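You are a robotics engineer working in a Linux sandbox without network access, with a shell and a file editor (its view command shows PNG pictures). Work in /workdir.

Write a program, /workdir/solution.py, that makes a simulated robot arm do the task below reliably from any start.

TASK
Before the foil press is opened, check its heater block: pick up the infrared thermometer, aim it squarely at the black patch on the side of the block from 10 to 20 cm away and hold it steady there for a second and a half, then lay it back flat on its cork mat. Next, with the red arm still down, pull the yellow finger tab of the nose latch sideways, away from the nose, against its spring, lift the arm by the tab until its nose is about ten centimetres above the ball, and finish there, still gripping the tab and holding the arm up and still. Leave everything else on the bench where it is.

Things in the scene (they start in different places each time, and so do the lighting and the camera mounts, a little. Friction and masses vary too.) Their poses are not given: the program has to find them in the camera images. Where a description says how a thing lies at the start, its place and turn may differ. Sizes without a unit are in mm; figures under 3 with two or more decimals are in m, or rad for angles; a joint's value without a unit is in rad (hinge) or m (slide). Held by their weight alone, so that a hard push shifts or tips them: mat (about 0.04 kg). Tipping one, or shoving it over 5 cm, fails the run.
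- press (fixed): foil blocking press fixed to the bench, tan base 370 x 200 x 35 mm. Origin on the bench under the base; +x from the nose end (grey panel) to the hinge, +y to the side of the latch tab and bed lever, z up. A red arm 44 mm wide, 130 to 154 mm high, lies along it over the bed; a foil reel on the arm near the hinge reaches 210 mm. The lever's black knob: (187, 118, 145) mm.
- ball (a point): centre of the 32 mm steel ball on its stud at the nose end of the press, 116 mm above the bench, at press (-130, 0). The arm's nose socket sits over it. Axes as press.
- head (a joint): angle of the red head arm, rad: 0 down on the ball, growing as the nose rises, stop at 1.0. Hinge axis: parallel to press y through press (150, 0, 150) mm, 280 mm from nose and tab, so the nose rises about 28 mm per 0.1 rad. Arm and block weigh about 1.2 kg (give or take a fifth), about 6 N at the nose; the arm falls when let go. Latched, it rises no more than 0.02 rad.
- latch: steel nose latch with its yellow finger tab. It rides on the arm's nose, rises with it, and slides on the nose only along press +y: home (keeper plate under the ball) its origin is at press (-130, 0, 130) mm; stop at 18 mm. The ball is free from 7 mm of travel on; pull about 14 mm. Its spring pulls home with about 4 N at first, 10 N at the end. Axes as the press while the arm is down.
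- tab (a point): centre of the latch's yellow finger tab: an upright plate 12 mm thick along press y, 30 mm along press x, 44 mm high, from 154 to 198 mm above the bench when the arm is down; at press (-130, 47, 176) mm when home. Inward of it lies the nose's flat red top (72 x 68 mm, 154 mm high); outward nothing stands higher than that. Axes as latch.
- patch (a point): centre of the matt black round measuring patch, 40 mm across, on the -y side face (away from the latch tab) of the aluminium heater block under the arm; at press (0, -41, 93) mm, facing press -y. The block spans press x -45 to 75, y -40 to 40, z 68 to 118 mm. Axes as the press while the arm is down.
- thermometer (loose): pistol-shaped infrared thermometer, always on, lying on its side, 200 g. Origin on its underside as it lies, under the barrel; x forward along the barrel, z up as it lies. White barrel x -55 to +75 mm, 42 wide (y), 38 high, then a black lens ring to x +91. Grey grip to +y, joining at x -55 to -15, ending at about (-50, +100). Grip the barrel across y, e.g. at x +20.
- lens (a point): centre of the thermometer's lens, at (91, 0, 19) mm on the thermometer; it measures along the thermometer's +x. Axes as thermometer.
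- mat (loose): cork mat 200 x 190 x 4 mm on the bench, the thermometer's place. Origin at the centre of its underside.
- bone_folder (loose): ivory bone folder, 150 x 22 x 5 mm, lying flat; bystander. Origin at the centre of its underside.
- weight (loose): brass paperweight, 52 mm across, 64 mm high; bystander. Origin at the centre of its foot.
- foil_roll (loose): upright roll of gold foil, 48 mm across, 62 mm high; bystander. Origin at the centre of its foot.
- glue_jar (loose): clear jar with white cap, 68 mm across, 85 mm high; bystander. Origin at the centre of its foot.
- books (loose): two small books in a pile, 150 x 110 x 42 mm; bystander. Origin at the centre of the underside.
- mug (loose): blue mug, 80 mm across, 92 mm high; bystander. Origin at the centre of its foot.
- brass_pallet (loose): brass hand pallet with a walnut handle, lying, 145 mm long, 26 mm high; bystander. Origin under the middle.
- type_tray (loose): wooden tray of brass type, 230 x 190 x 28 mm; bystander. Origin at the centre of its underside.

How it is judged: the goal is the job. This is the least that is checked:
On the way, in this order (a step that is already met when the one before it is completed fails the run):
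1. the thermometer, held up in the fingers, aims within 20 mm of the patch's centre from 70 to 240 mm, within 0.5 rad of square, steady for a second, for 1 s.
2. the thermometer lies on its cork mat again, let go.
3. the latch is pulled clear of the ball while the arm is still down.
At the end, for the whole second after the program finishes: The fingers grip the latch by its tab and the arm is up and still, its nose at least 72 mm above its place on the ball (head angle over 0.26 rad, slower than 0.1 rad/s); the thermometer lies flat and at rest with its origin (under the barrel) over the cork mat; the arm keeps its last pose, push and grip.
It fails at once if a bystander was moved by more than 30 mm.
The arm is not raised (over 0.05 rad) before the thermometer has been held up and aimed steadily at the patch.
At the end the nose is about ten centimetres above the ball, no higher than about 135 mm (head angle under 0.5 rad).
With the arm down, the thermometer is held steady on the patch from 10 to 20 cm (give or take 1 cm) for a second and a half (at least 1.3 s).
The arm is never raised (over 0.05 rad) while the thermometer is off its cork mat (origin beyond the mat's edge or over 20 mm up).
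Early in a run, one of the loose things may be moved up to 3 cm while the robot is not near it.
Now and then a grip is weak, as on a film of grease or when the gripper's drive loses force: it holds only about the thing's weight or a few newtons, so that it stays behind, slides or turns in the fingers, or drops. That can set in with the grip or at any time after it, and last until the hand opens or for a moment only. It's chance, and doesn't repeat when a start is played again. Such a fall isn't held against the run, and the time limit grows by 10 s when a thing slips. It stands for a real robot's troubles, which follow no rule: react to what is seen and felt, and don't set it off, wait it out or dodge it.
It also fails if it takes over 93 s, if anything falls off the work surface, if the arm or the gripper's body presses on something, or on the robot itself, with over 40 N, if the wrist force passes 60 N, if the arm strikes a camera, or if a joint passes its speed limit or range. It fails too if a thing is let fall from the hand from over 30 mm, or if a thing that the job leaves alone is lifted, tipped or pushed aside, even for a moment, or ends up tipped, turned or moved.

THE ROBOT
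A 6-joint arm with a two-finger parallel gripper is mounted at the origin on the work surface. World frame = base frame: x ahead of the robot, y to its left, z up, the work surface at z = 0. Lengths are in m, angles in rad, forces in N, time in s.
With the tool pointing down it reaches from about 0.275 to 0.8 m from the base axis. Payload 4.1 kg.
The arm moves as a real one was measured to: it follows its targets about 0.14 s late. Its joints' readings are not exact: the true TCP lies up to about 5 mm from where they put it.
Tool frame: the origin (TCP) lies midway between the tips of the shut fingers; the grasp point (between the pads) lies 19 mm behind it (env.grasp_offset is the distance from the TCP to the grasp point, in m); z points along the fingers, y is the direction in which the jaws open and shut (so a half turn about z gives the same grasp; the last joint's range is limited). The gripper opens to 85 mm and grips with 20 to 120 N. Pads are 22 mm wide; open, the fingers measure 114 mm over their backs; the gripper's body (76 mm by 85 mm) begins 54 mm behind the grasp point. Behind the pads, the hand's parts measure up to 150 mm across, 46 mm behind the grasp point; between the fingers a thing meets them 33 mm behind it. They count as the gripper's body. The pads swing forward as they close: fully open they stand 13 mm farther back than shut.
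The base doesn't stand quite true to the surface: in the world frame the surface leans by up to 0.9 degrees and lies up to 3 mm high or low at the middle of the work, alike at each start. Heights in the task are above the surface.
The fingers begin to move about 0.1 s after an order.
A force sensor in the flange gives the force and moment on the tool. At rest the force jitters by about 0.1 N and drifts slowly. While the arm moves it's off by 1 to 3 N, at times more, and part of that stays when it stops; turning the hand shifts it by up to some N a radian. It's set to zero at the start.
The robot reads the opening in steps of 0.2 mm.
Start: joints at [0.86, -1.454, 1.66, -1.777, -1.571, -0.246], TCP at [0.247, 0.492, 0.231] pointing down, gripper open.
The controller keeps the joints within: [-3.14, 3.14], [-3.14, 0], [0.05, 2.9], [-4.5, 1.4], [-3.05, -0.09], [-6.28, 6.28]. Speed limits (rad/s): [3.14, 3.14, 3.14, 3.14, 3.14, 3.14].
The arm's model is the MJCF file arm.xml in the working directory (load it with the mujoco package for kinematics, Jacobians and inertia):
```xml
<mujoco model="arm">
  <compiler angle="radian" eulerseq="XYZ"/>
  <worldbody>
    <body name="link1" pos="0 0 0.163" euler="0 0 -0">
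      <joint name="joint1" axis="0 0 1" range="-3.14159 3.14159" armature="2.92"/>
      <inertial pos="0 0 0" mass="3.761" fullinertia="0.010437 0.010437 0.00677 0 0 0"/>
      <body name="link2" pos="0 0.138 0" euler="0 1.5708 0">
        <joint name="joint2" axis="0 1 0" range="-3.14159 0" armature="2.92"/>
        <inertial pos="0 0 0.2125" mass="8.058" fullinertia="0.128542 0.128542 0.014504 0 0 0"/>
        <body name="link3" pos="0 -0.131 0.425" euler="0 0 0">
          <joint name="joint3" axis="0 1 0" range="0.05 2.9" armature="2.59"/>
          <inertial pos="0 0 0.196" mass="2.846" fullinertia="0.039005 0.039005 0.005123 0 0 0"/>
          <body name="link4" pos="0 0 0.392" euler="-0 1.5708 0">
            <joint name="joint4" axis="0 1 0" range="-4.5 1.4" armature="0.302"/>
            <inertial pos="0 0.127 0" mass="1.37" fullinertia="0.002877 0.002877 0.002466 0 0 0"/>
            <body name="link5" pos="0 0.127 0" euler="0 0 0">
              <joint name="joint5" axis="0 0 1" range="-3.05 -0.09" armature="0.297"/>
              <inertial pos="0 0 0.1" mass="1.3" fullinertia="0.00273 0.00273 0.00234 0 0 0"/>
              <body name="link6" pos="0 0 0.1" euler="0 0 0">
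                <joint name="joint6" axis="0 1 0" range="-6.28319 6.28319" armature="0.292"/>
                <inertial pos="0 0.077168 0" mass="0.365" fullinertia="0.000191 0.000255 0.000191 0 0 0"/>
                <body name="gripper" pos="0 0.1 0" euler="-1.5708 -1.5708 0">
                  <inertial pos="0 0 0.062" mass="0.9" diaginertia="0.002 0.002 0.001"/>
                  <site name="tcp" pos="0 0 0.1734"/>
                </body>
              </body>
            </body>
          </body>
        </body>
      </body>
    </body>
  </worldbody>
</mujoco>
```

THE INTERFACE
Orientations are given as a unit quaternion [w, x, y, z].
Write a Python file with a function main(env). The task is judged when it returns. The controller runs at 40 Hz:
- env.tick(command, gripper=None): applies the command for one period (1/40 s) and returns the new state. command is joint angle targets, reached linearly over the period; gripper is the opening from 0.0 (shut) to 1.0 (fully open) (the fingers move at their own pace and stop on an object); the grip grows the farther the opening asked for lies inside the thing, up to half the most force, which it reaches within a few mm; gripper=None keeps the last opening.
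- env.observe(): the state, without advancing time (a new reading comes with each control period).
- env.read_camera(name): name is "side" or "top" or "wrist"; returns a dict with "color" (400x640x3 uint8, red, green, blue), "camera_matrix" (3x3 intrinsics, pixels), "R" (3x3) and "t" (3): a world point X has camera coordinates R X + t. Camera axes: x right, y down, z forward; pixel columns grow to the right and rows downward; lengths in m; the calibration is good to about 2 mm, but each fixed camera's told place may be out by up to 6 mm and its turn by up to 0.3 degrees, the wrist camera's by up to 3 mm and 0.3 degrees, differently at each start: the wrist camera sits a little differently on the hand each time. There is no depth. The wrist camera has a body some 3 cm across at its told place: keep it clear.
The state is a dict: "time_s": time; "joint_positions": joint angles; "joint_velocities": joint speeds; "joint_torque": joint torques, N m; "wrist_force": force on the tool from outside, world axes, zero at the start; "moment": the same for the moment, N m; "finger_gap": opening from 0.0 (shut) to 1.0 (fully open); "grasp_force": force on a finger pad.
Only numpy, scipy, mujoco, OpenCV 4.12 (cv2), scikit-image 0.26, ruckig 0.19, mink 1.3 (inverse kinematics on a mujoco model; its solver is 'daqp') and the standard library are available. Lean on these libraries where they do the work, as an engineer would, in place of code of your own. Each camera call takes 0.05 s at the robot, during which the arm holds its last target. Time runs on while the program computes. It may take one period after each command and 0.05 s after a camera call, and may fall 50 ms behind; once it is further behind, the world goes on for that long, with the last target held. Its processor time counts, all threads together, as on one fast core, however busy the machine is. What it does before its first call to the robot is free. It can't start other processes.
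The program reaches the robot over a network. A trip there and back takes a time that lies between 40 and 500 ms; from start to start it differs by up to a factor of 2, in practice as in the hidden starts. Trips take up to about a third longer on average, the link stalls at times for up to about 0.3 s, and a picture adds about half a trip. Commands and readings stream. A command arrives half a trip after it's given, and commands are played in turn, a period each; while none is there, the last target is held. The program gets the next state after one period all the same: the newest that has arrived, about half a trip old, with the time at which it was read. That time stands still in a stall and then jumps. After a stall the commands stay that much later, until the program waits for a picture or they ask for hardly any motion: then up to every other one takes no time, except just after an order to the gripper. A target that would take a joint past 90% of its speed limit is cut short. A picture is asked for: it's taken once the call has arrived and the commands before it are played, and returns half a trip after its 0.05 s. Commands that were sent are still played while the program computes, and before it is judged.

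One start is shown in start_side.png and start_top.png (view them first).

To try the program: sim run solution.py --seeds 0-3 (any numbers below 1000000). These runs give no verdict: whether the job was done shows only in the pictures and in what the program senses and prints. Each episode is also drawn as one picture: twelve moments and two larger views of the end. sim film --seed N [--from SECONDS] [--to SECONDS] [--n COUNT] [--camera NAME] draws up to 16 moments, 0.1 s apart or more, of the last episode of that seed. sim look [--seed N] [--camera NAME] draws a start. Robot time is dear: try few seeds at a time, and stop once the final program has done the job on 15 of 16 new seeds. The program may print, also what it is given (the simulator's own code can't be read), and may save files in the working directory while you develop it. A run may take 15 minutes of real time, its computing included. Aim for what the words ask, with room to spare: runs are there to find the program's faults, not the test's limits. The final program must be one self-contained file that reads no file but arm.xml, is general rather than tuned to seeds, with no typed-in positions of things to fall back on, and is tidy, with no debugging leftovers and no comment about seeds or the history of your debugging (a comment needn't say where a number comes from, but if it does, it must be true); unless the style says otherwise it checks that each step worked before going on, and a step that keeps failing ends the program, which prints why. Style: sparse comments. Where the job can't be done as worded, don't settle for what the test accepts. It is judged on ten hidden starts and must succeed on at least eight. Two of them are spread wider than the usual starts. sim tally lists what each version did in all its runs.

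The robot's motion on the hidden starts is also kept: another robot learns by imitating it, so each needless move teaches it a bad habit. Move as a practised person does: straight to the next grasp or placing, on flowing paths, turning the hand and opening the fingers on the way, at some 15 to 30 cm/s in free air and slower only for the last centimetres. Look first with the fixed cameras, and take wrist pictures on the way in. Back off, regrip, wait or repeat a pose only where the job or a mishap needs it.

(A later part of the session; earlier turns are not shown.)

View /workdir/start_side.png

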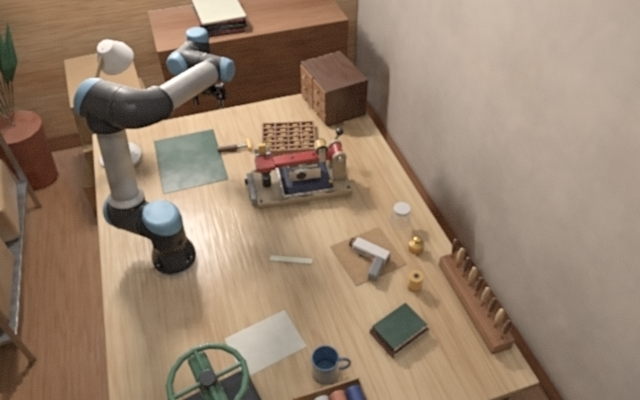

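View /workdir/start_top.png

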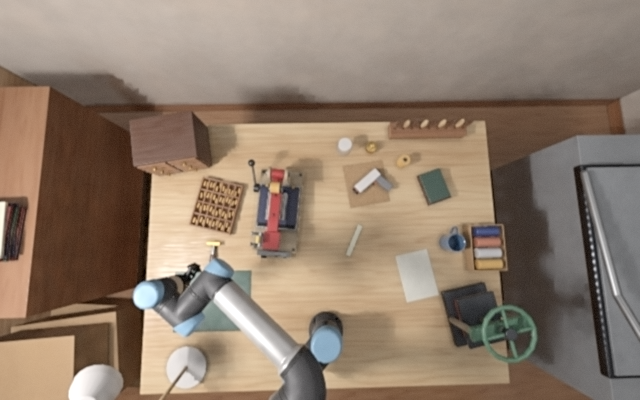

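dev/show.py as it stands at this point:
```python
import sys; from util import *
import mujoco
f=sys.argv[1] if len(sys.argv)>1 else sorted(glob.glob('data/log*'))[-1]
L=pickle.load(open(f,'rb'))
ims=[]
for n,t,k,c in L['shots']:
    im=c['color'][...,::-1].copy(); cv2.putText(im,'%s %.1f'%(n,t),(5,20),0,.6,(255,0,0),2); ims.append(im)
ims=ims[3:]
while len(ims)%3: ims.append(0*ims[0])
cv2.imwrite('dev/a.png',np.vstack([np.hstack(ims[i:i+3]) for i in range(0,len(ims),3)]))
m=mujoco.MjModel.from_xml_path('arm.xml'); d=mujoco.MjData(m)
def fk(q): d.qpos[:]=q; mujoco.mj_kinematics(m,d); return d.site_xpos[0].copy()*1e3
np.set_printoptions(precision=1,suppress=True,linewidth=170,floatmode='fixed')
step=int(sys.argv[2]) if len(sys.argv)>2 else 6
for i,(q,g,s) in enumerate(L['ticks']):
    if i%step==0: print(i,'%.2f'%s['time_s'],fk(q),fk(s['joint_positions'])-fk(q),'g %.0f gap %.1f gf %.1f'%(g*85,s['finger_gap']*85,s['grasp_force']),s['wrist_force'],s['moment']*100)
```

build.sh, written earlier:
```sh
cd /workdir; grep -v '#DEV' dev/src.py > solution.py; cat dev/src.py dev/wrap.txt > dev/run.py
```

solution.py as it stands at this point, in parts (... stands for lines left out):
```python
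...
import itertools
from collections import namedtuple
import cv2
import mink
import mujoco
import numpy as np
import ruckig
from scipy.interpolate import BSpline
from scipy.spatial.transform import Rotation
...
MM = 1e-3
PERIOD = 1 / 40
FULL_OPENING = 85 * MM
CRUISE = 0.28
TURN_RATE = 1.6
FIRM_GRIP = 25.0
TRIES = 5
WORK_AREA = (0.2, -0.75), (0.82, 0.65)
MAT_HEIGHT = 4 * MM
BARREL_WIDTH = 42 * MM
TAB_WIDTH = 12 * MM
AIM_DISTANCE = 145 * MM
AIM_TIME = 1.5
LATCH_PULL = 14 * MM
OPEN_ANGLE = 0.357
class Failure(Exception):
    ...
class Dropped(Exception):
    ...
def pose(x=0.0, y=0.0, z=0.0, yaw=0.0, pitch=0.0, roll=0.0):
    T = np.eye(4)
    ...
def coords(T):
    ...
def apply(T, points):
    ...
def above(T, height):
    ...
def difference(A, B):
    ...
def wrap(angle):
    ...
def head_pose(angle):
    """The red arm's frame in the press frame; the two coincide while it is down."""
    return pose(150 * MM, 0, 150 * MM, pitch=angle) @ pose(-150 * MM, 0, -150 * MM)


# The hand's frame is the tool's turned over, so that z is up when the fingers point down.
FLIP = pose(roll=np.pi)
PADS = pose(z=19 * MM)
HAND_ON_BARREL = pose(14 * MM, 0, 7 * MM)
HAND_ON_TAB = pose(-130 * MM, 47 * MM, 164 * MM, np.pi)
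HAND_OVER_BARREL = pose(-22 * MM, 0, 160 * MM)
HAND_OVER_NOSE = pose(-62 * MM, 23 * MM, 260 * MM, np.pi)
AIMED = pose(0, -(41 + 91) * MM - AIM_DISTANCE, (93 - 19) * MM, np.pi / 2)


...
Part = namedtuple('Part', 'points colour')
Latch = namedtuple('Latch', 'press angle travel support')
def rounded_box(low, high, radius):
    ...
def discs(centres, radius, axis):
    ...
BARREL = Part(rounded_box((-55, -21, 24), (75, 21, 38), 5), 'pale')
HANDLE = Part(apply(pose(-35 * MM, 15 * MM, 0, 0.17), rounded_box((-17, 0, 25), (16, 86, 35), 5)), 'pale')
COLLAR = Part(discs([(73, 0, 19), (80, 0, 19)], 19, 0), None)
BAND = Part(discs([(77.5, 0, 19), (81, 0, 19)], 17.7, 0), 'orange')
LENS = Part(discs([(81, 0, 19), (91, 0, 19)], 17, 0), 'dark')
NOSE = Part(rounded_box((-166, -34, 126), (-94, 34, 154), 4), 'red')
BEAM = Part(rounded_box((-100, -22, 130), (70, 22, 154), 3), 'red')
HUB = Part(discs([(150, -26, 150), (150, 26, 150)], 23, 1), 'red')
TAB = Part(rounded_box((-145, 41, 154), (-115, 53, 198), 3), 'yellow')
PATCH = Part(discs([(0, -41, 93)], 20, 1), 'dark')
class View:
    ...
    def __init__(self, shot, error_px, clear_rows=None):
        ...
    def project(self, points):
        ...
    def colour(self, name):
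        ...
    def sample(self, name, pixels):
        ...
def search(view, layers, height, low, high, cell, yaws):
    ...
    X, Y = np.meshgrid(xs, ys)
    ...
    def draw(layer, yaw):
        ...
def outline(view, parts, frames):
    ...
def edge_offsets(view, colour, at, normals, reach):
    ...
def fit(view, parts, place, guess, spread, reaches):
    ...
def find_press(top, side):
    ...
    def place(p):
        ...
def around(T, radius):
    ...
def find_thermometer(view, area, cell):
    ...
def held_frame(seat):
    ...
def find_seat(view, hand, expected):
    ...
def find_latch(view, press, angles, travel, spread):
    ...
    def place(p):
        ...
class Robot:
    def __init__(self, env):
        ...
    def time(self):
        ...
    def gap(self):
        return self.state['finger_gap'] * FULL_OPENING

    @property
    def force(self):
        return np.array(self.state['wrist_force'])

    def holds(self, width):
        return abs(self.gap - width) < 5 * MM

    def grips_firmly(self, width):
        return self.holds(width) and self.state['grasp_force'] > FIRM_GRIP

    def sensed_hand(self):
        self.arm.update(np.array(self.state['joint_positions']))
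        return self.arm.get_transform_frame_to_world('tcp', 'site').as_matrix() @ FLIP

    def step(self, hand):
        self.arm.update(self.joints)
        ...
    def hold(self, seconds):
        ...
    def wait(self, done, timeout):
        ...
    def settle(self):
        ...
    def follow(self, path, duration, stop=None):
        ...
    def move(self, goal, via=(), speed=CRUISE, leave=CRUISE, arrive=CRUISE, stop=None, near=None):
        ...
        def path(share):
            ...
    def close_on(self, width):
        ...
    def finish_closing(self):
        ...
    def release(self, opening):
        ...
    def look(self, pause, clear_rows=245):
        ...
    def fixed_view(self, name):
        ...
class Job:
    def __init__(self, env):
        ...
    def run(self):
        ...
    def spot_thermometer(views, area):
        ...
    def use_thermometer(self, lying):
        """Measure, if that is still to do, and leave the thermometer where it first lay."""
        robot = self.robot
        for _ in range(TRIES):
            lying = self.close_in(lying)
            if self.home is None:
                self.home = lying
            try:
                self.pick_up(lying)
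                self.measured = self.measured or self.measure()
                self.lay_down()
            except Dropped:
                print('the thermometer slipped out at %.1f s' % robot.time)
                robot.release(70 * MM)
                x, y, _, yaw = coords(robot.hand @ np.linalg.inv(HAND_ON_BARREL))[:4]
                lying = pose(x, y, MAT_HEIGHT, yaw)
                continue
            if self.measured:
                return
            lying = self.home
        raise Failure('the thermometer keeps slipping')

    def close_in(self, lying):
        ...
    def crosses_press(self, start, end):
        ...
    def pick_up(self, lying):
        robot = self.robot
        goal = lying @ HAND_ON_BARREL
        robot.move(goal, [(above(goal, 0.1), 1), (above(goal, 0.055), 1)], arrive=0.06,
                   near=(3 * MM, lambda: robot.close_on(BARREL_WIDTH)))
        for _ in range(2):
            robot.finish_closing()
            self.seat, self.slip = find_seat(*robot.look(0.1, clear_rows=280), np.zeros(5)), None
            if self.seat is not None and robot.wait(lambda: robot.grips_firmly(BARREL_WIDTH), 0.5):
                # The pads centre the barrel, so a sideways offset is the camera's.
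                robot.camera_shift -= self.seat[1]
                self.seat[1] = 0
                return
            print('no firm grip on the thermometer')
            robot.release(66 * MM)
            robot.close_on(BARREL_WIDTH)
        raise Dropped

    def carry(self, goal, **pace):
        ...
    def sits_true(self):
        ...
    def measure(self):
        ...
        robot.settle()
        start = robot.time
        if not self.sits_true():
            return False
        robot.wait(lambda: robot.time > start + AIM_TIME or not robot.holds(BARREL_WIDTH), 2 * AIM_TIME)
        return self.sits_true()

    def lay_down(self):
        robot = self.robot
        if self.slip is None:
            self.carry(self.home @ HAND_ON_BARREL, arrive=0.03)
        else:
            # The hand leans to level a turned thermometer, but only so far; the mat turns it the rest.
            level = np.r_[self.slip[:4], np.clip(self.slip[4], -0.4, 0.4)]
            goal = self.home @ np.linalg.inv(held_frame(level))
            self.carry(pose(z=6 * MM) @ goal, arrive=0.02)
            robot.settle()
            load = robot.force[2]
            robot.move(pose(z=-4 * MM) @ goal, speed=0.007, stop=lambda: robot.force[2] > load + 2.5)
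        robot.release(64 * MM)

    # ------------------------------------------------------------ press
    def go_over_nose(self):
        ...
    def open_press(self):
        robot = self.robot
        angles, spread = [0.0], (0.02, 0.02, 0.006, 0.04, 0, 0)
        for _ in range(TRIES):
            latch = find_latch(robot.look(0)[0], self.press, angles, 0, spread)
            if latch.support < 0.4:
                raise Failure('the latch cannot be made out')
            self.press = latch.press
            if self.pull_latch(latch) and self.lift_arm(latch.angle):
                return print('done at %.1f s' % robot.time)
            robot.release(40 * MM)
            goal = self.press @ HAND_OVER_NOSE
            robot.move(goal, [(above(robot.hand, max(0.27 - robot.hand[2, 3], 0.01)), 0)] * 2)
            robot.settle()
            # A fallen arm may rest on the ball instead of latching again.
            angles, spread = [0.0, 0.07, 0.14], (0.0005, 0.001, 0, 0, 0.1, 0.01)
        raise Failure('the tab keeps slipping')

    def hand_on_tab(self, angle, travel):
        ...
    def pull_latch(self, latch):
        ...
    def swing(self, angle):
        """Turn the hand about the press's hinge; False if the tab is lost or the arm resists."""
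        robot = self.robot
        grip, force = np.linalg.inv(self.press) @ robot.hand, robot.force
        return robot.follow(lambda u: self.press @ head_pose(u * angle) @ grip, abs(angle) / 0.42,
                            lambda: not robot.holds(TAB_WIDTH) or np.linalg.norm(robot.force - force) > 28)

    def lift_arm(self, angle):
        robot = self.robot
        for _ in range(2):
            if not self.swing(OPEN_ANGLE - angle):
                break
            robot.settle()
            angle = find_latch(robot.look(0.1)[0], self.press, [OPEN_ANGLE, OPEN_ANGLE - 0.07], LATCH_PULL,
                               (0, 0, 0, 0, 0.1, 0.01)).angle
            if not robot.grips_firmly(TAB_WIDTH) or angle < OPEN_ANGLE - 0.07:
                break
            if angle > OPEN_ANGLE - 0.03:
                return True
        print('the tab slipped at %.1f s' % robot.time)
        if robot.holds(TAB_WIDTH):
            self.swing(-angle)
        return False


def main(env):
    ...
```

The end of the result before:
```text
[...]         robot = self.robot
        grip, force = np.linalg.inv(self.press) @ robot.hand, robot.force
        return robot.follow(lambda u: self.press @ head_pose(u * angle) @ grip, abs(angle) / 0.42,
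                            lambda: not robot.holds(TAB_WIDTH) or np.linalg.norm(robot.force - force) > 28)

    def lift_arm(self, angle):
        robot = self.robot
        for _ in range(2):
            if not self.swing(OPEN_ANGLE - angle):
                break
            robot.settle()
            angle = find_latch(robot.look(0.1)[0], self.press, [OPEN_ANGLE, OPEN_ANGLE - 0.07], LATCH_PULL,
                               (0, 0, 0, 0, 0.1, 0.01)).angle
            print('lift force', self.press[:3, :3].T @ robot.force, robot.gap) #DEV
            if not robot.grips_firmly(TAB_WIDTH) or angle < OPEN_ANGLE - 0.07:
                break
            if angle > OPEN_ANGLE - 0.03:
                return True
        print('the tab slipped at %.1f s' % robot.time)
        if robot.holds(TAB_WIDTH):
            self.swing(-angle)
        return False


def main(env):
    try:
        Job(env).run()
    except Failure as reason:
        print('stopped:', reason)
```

```bash
cd /workdir; python - <<'E'
s=open('dev/src.py').read()
def rep(a,b,n=1):
    global s
    assert s.count(a)>=1,a
    s=s.replace(a,b)
def between(a,b,new):
    global s
    i=s.index(a); j=s.index(b,i); s=s[:i]+new+s[j:]
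between("    def holds(self","    def sensed_hand",'''    def holds(self, width):
        return self.gap > 0.6 * width

    def grips_firmly(self, width):
        return abs(self.gap - width) < 4 * MM and self.state['grasp_force'] > FIRM_GRIP

''')
rep("""                self.home = lying
            try:""","""                self.home = lying
            if self.measured and difference(lying, self.home)[0] < 25 * MM:
                return
            try:""")
rep("""            robot.release(40 * MM)
            goal""","""            robot.release(50 * MM)
            goal""")
between("    def lift_arm(","def main(",'''    def arm_angle(self, pause):
        view, hand = self.robot.look(pause)
        lean = -coords(hand)[4]
        return find_latch(view, self.press, [lean, lean - 0.07], LATCH_PULL, (0, 0, 0, 0, 0.1, 0.01)).angle

    def lift_arm(self, angle):
        """Raise the arm from this angle; if the grip fails, let it down again and return False."""
        robot = self.robot
        for _ in range(2):
            sound = self.swing(OPEN_ANGLE - angle)
            robot.settle()
            if not robot.holds(TAB_WIDTH):
                break
            angle = self.arm_angle(0.1)
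            if sound and angle < OPEN_ANGLE - 0.012:
                # The tab has slid; a second look shows whether it is still sliding.
                before, angle = angle, self.arm_angle(0.2)
                sound = before - angle < 0.004 and angle > OPEN_ANGLE - 0.06
            print('lift force', self.press[:3, :3].T @ robot.force, robot.gap) #DEV
            if not (sound and robot.grips_firmly(TAB_WIDTH)):
                break
            if angle > OPEN_ANGLE - 0.025:
                return True
        print('the grip on the tab failed at %.1f s' % robot.time)
        if robot.holds(TAB_WIDTH):
            self.swing(-np.clip(angle, 0, -coords(robot.hand)[4]))
        return False


''')
open('dev/src.py','w').write(s)
E
sh dev/build.sh
cat > dev/inj.txt <<'E'

_st = {'grips': 0, 'n': 0, 'was': False}
def INJECT(log, q, g):
    closed = g == 0.0
    if closed and not _st['was']: _st['grips'] += 1; _st['n'] = 0
    _st['was'] = closed; _st['n'] += 1
    for grip, a, b, mm in PLAN:
        if closed and _st['grips'] == grip and a <= _st['n'] < b: return q, mm / 85
    return q, g
E
mk(){ (cat dev/run.py dev/inj.txt; echo "PLAN=$2") > dev/$1.py; }
mk injA "[(1,45,60,47),(3,75,85,16)]"; mk injB "[(1,45,49,42.3),(3,75,77,12.6)]"
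sim run dev/injA.py --seeds 4; sim run dev/injB.py --seeds 10
```

```text
seed 4: ran (26.87 s, 0.58 s of it while the program computed)
  peaks (forces smoothed over 0.04 s; joint_speed as a share of its limit): {'wrist_N': 14.32, 'joint_speed': 0.25}
  printed:
    press 0.8761306405067444 [ 0.5908  0.1326 -0.2677] [ 0.5932  0.1327 -0.2678] 0.803921568627451
    thermo [ 0.5521 -0.2458  0.004   1.3248] 0.83 0.82
    thermo [ 0.5599 -0.2463  0.0041  1.3842] 0.75 0.89
    seat [-0.0011  0.0001 -0.0018  0.0135  0.0307] 0.83 0 0
    seat None 0.55 0.25 -0.015
    the thermometer has shifted in the fingers at 8.4 s
    the thermometer slipped out at 8.6 s
    thermo [ 0.515  -0.1152  0.0005  1.0654] 0.68 0.69
    seat [ 0.0009  0.0002 -0.0001  0.0164  0.0463] 0.77 0 0
    seat [ 0.0009  0.0002 -0.0002  0.014   0.0471] 0.76 0 0
    seat [ 0.0009  0.0002 -0.0002  0.0146  0.0469] 0.75 0 0
    thermo [ 0.5536 -0.2434  0.004   1.3963] 0.82 0.78
    latch [ 0.0098 -0.0039 -0.0037  0.0158  0.      0.    ] 0.84
    latch [ 0.     -0.0009  0.     -0.      0.      0.0148] 0.25
    pull force [-0.8528 -9.3369  4.1543]
    latch [ 0.     -0.     -0.      0.      0.3613  0.0133] 0.63
    lift force [-5.1796 -7.6789 -2.5258] 0.011217213114754099
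    done at 25.5 s
    /workdir/data/log_1799221321120856496.pkl
seed 4 drawn, picture: /workdir/pics/film_17_4.png
1 run
seed 10: ran (27.36 s, 0.5 s of it while the program computed)
  peaks (forces smoothed over 0.04 s; joint_speed as a share of its limit): {'wrist_N': 11.59, 'joint_speed': 0.27}
  printed:
    press 0.860166072845459 [ 0.5722  0.2156 -0.2349] [ 0.5726  0.2259 -0.235 ] 0.5234899328859061
    thermo [ 0.5989 -0.2472  0.004   1.6195] 0.84 0.99
    thermo [ 0.599  -0.2554  0.0032  1.6157] 0.78 0.94
    seat [-0.0003  0.0018  0.0014  0.0211  0.0507] 0.89 0 0
    the thermometer slipped out at 8.3 s
    thermo [ 0.5331 -0.0897  0.0003  1.4779] 0.74 0.94
    seat [-0.0007  0.0002 -0.0001  0.011   0.0246] 0.9 0 0
    seat [-0.0007  0.0001 -0.0006  0.0076  0.014 ] 0.87 0 0
    seat [-0.0007  0.0001 -0.0006  0.0078  0.0146] 0.87 0 0
    thermo [ 0.5964 -0.2482  0.004   1.6093] 0.82 0.93
    latch [ 0.006  -0.0076  0.0005 -0.0019 -0.      0.    ] 0.69
    latch [ 0.      0.0003  0.     -0.      0.      0.0123] 0.43
    pull force [-1.524  -8.6176  3.5127]
    latch [-0.     -0.      0.      0.      0.3564  0.0122] 0.37
    lift force [ -4.202  -10.3069  -4.1704] 0.011217213114754099
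    done at 25.9 s
    /workdir/data/log_1799221366275099934.pkl
seed 10 drawn, picture: /workdir/pics/film_18_10.png
1 run
```

```bash
cd /workdir; python dev/show.py data/log_1799221321120856496.pkl 4 > /tmp/o; tail -n 32 /tmp/o; sed -n 54,75p /tmp/o; sim film --seed 4 --from 7 --to 9.5 --n 12
```

View /workdir/dev/a.png

```text
708 21.85 [487.2 208.5 160.3] [ 0.0 -0.1  6.0] g 16 gap 40.1 gf 0.0 [ 3.8  0.2 -0.4] [ -0.0 -13.4  -1.5]
712 21.94 [487.2 208.5 160.3] [ 0.0 -0.0  2.3] g 11 gap 32.0 gf 0.0 [ 4.4 -0.3  0.2] [ -0.6 -15.5  -2.3]
716 22.03 [487.2 208.5 160.3] [-0.0 -0.0  0.7] g 0 gap 21.1 gf 0.0 [ 5.3  0.8 -0.0] [  1.4 -16.4  -1.6]
720 22.15 [487.2 208.5 160.3] [-0.0 -0.0  0.1] g 0 gap 14.2 gf 0.0 [4.8 0.1 0.3] [ -0.5 -15.0  -1.8]
724 22.25 [487.2 208.5 160.3] [-0.0 -0.2  0.1] g 0 gap 11.4 gf 59.9 [ 2.0 -3.5  3.2] [-69.0  45.9   0.6]
728 22.34 [487.2 208.7 160.3] [-0.1 -0.4  0.1] g 0 gap 11.4 gf 59.8 [ 2.3 -3.6  2.6] [-64.9  39.8   1.8]
732 22.45 [487.5 209.8 160.3] [-0.4 -1.5  0.1] g 0 gap 11.4 gf 59.8 [ 2.2 -3.4  2.6] [-64.6  40.2   1.1]
736 22.55 [488.1 212.2 160.3] [-1.0 -3.9  0.1] g 0 gap 11.4 gf 59.8 [ 2.0 -3.9  2.8] [-72.3  43.3   1.3]
740 22.62 [488.9 215.2 160.3] [-1.7 -6.8  0.1] g 0 gap 11.4 gf 59.8 [ 1.9 -4.0  2.8] [-74.5  44.4   1.3]
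744 22.75 [489.6 217.9 160.3] [-2.1 -8.2  0.1] g 0 gap 11.4 gf 59.8 [ 1.4 -4.7  2.6] [-88.3  47.6   3.1]
748 22.83 [490.0 219.4 160.3] [-2.0 -7.9  0.1] g 0 gap 11.4 gf 59.8 [ 1.7 -5.9  2.4] [-104.3   48.8    2.3]
752 22.95 [490.0 219.7 160.3] [-1.2 -5.1  0.1] g 0 gap 11.4 gf 59.8 [ 1.8 -6.8  2.3] [-131.1   53.4    2.8]
756 23.04 [490.0 219.7 160.3] [-0.6 -2.9  0.1] g 0 gap 11.4 gf 59.7 [ 1.5 -7.1  3.5] [-147.2   54.9    3.5]
760 23.15 [490.0 219.7 160.3] [-0.2 -1.3  0.1] g 0 gap 11.4 gf 59.7 [ 0.9 -8.1  3.6] [-161.2   59.0    4.1]
764 23.51 [490.0 219.7 160.4] [-0.0 -0.6  0.0] g 0 gap 11.4 gf 59.7 [ 0.9 -8.5  3.5] [-168.0   61.3    5.0]
768 23.64 [490.1 219.7 161.4] [-0.1 -0.6 -1.0] g 0 gap 11.4 gf 59.7 [ 0.8 -8.6  3.5] [-167.4   61.6    4.7]
772 23.74 [490.3 219.6 165.2] [-0.3 -0.6 -4.7] g 0 gap 11.4 gf 59.5 [ 0.9 -8.6  2.6] [-165.7   52.7    4.4]
776 23.80 [490.9 219.5 172.4] [ -0.9  -0.5 -11.9] g 0 gap 11.2 gf 58.8 [ 2.1 -8.9 -1.1] [-165.6   12.1    5.6]
780 23.93 [492.0 219.2 182.7] [ -2.0  -0.2 -20.9] g 0 gap 11.2 gf 58.4 [ 3.5 -8.6 -5.3] [-159.9  -48.6    8.0]
784 24.03 [493.7 218.7 194.2] [ -3.5   0.1 -28.0] g 0 gap 11.2 gf 58.4 [ 3.2 -8.3 -5.0] [-165.9  -28.0    8.3]
788 24.12 [495.9 218.2 205.8] [ -5.2   0.6 -32.8] g 0 gap 11.2 gf 58.4 [ 1.0 -7.7 -4.3] [-151.2   20.0    8.1]
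792 24.21 [498.5 217.5 217.2] [ -7.0   1.2 -36.2] g 16 gap 11.2 gf 58.4 [-2.1 -7.2 -4.5] [-133.2   80.6    9.7]
796 24.32 [501.6 216.7 228.5] [ -8.5   1.7 -35.6] g 16 gap 11.2 gf 58.4 [-6.0 -6.3 -2.3] [-107.4  179.4   11.4]
800 24.41 [505.1 215.8 239.4] [-10.5   2.2 -37.6] g 0 gap 11.2 gf 58.4 [-5.8 -6.3 -3.2] [-105.4  164.0   18.6]
804 24.52 [508.3 215.0 248.4] [-11.1   2.3 -34.3] g 0 gap 16.0 gf 4.0 [-6.7 -5.6 -3.4] [-135.0  195.0   28.3]
808 24.64 [510.6 214.4 254.2] [ -9.7   1.9 -27.0] g 0 gap 16.0 gf 4.1 [-5.6 -6.0 -3.1] [-146.0  155.9   38.2]
812 24.73 [511.7 214.1 256.8] [ -7.7   1.5 -19.7] g 0 gap 11.2 gf 64.7 [-6.1 -5.6 -2.5] [-81.2 187.3  32.7]
816 24.83 [511.9 214.1 257.3] [ -4.9   0.8 -11.1] g 0 gap 11.2 gf 64.9 [-8.3 -6.4 -1.7] [-77.3 219.6  39.4]
820 24.93 [511.9 214.1 257.3] [-2.7  0.2 -5.0] g 0 gap 11.2 gf 65.0 [-8.9 -6.4 -1.2] [-72.5 225.9  43.9]
824 25.04 [511.9 214.1 257.3] [-1.4 -0.1 -1.6] g 0 gap 11.2 gf 65.0 [-8.4 -6.1 -1.3] [-71.4 217.9  46.0]
828 25.09 [511.9 214.1 257.3] [-1.2 -0.2 -0.9] g 0 gap 11.2 gf 65.0 [-7.9 -6.0 -1.7] [-73.6 206.9  45.8]
832 25.23 [511.9 214.1 257.3] [-0.9 -0.3 -0.3] g 0 gap 11.2 gf 65.0 [-7.3 -5.8 -2.0] [-78.2 183.7  48.1]
212 6.80 [ 562.5 -232.5   12.3] [ 0.2 -0.1 -0.8] g 0 gap 41.0 gf 60.7 [0.1 0.2 6.1] [20.1 41.7 -0.2]
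216 6.90 [ 562.5 -232.4   16.1] [ 0.2 -0.2 -4.7] g 0 gap 41.0 gf 60.7 [0.4 0.1 5.5] [17.8 36.9 -0.3]
220 6.99 [ 562.1 -231.5   24.9] [  0.5  -1.2 -13.3] g 0 gap 41.0 gf 60.5 [ 1.6 -0.9  0.2] [-10.3 -11.3   1.6]
224 7.09 [ 560.4 -226.6   41.6] [  2.0  -5.8 -29.2] g 0 gap 41.0 gf 60.7 [ 0.8 -0.7 -1.9] [-2.4 -6.1  0.3]
228 7.18 [ 554.9 -211.4   63.2] [  7.4 -20.8 -47.5] g 0 gap 41.0 gf 60.7 [ 1.7 -0.5 -2.6] [-2.1 -8.4  1.8]
232 7.28 [ 546.9 -189.3   78.0] [ 14.9 -41.8 -54.3] g 0 gap 41.0 gf 60.7 [ 1.8 -0.6 -3.1] [-6.9 -9.4  1.0]
236 7.38 [ 538.0 -164.7   85.8] [ 22.3 -62.2 -48.6] g 0 gap 41.0 gf 60.7 [ 1.0 -2.0 -3.2] [-19.7 -12.3   1.7]
240 7.46 [ 530.1 -142.8   88.0] [ 26.9 -74.6 -34.7] g 0 gap 41.0 gf 60.7 [ 1.4 -1.1 -1.2] [-17.7 -12.7   0.3]
244 7.59 [ 524.7 -127.9   86.2] [ 23.3 -63.6 -11.6] g 0 gap 41.0 gf 60.7 [ 0.3 -1.2 -0.3] [-6.8 -7.5  0.1]
248 7.69 [ 522.4 -121.6   82.8] [ 17.3 -46.7   0.7] g 47 gap 41.0 gf 60.7 [ 1.3  0.2 -0.2] [ 3.8 -3.8  0.3]
252 7.79 [ 522.2 -121.0   81.1] [  9.8 -25.9   5.6] g 47 gap 41.0 gf 60.7 [ 1.6  0.2 -1.1] [13.0 -1.3  1.1]
256 7.87 [ 522.2 -121.0   81.1] [  5.3 -13.8   5.3] g 47 gap 41.0 gf 60.7 [ 1.5  1.1 -0.9] [17.0  0.7  0.4]
260 7.95 [ 522.2 -121.0   81.1] [ 2.2 -5.4  3.4] g 0 gap 46.9 gf 0.0 [0.4 1.6 0.1] [10.3  1.3  0.9]
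264 8.08 [ 522.2 -121.0   81.1] [ 0.4 -0.8  0.8] g 0 gap 46.9 gf 0.0 [ 0.8 -0.2 -0.3] [ 0.6 -1.8  0.9]
268 8.65 [ 522.2 -121.0   81.1] [-0.0 -0.0 -0.0] g 70 gap 0.0 gf 0.0 [ 1.2  0.1 -0.0] [-1.3 -3.8  1.0]
272 8.77 [ 522.2 -121.0   81.1] [ 0.0 -0.0 -0.0] g 70 gap 0.0 gf 0.0 [ 0.9  0.1 -0.0] [-1.4 -3.6  1.2]
276 8.85 [ 522.2 -121.0   81.1] [ 0.0 -0.0 -0.0] g 70 gap 0.0 gf 0.0 [ 1.0  0.1 -0.0] [-1.0 -3.9  1.7]
280 8.95 [ 522.2 -121.0   81.1] [ 0.0 -0.0 -0.0] g 70 gap 13.3 gf 0.0 [ 1.1 -0.0  0.2] [-1.8 -4.0  1.0]
284 9.02 [ 522.2 -121.0   81.1] [-0.0  0.0 -0.0] g 70 gap 23.1 gf 0.0 [ 1.0 -0.1  0.1] [-1.3 -3.7  1.0]
288 9.16 [ 522.2 -121.0   81.1] [-0.0  0.0 -0.0] g 70 gap 44.2 gf 0.0 [ 1.0 -0.0  0.1] [-2.0 -3.8  1.1]
292 9.25 [ 522.2 -121.0   81.1] [-0.0 -0.0 -0.0] g 70 gap 57.7 gf 0.0 [ 1.1 -0.0  0.2] [-1.5 -3.7  1.1]
296 9.36 [ 522.2 -121.0   81.9] [ 0.0 -0.0 -0.7] g 66 gap 69.8 gf 0.0 [ 1.3 -0.1  0.2] [-1.9 -3.5  0.7]
picture: /workdir/pics/part_0_4.png
```

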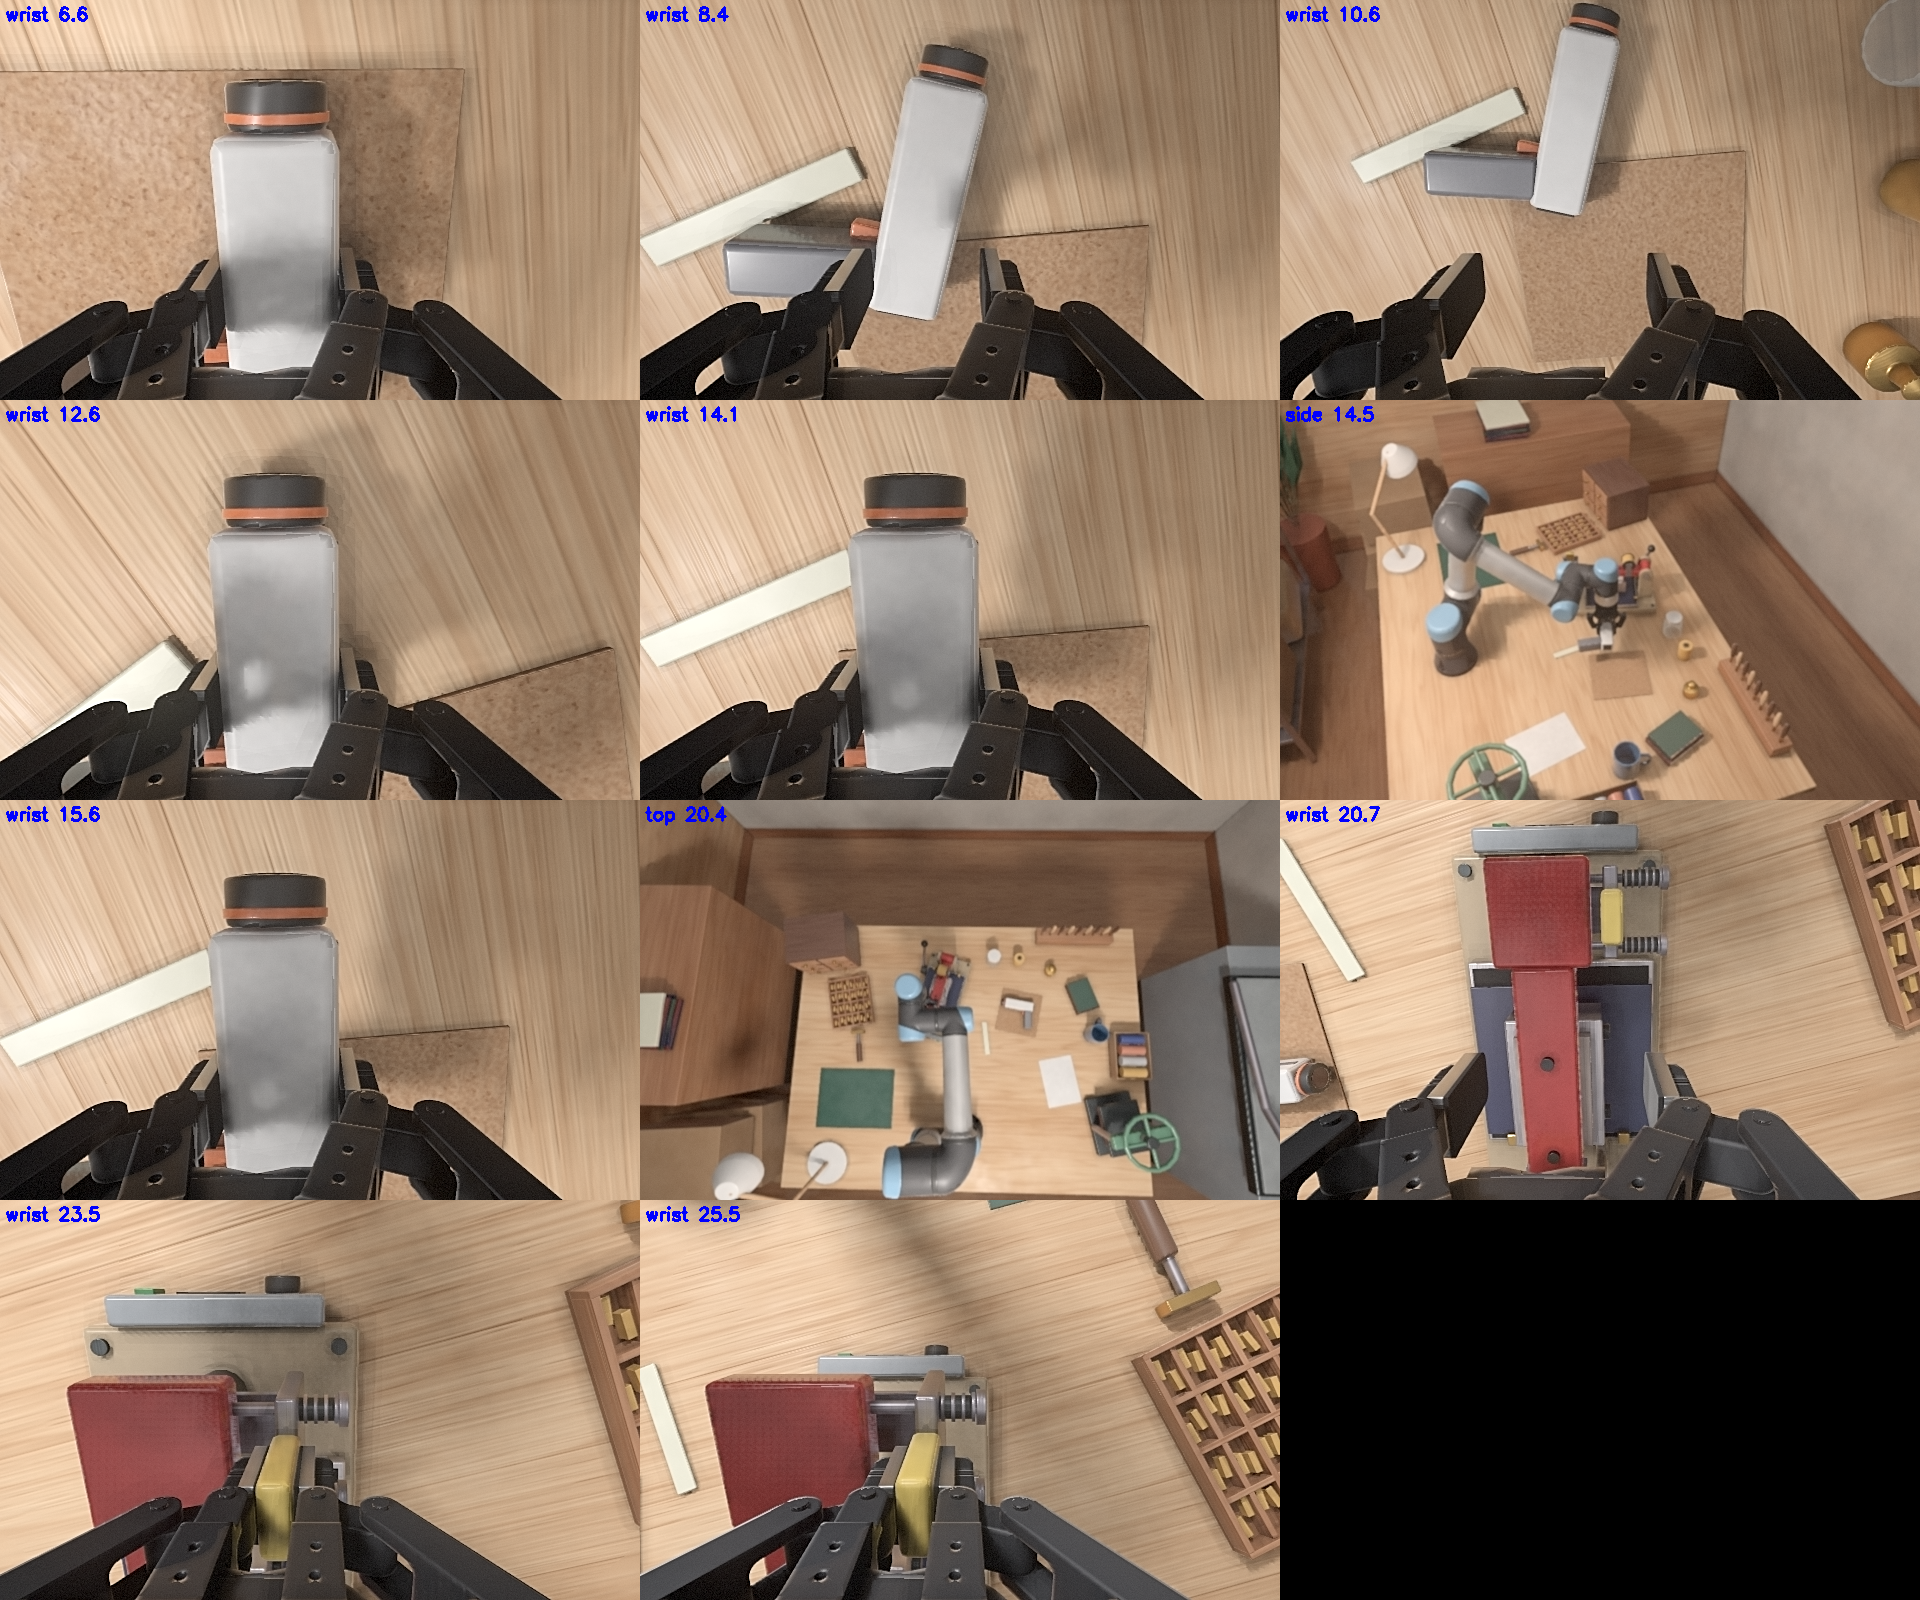

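```bash
cd /workdir; python - <<'E'
s=open('dev/src.py').read()
def rep(a,b,n=1):
    global s
    assert s.count(a)>=1,a
    s=s.replace(a,b)
rep("pose(14 * MM, 0, 7 * MM)","pose(14 * MM, 0, 9 * MM)")
rep("self.seat, self.slip = find_seat(*robot.look(0.1, clear_rows=280), np.zeros(5)), None","self.seat = find_seat(*robot.look(0.1, clear_rows=280), np.zeros(5))")
rep("        goal = lying @ HAND_ON_BARREL\n","        goal = lying @ HAND_ON_BARREL\n        self.slip = np.zeros(5)\n")
rep("                self.lay_down()","                self.lay_down(by_feel=lying is not self.home or self.slip.any())")
rep("    def lay_down(self):","    def lay_down(self, by_feel):")
rep("""        if self.slip is None:
            self.carry(self.home @ HAND_ON_BARREL, arrive=0.03)
        else:
""","""        if by_feel:
""")
rep("""load + 2.5)
""","""load + 2.5)
        else:
            self.carry(self.home @ HAND_ON_BARREL, arrive=0.03)
""")
open('dev/src.py','w').write(s)
E
sh dev/build.sh
mk(){ (cat dev/run.py dev/inj.txt; echo "PLAN=$2") > dev/$1.py; }
mk injA "[(1,45,49,41.95),(3,72,92,48)]"; mk injB "[(1,8,36,43),(3,76,84,34)]"
sim run dev/injA.py --seeds 11; sim run dev/injB.py --seeds 12
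```

```text
seed 11: ran (12.49 s, 0.62 s of it while the program computed)
  peaks (forces smoothed over 0.04 s; joint_speed as a share of its limit): {'wrist_N': 1.77, 'joint_speed': 0.49}
  printed:
    press 0.8401748538017273 [0.543  0.1499 0.0149] [0.5523 0.1526 0.0145] 0.47019867549668876
    thermo [ 0.3826 -0.3522  0.004  -1.8534] 0.67 0.6
    thermo [ 0.3857 -0.3696  0.0021  1.263 ] 0.63 0.66
    thermo [ 0.3914 -0.3557  0.0027 -1.8704] 0.65 0.48
    thermo [ 0.3856 -0.3696  0.0019  1.2629] 0.63 0.67
    stopped: the thermometer cannot be found lying flat
    /workdir/data/log_1799221422381770230.pkl
seed 11 drawn, picture: /workdir/pics/film_19_11.png
1 run
seed 12: ran (36.52 s, 0.69 s of it while the program computed)
  peaks (forces smoothed over 0.04 s; joint_speed as a share of its limit): {'wrist_N': 40.71, 'joint_speed': 0.32}
  printed:
    press 0.8946046829223633 [0.5927 0.1096 0.0444] [0.5895 0.1088 0.0443] 0.7516339869281046
    thermo [ 0.526  -0.245   0.004   0.9135] 0.79 0.94
    thermo [ 0.528  -0.2509  0.0053  0.9675] 0.75 0.98
    seat [-0.0002  0.0004  0.0009  0.0092  0.0285] 0.88 0 0
    the thermometer slipped out at 7.7 s
    thermo [ 0.5269 -0.2531  0.0059  0.9773] 0.57 0.89
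    thermo [ 0.5277 -0.2509  0.0051  0.9679] 0.75 0.97
    seat [ 0.     -0.0002  0.0026  0.0127  0.0509] 0.91 0 0
    seat [0.0001 0.0001 0.0027 0.0129 0.0511] 0.86 0 0
    seat [0.0001 0.0001 0.0021 0.014  0.0504] 0.83 0 0
    thermo [ 0.5257 -0.2447  0.004   0.9098] 0.78 0.94
    latch [ 0.0059 -0.0099  0.0024  0.0173 -0.      0.    ] 0.68
    latch [ 0.      0.0003  0.     -0.      0.      0.0117] 0.49
    pull force [ 0.3947 -8.8748  1.9871]
    the grip on the tab failed at 28.2 s
    latch [-0.0001 -0.0001 -0.     -0.      0.0651  0.0006] 0.76
    latch [0.     0.0006 0.     0.     0.0651 0.0114] 0.45
    pull force [ 2.7593 -9.43   -5.198 ]
    latch [ 0.      0.     -0.     -0.      0.3571  0.0121] 0.47
    lift force [ 0.3137 -9.2561 -5.1072] 0.011217213114754099
    done at 35.1 s
    /workdir/data/log_1799221477492924625.pkl
seed 12 drawn, picture: /workdir/pics/film_20_12.png
1 run
```

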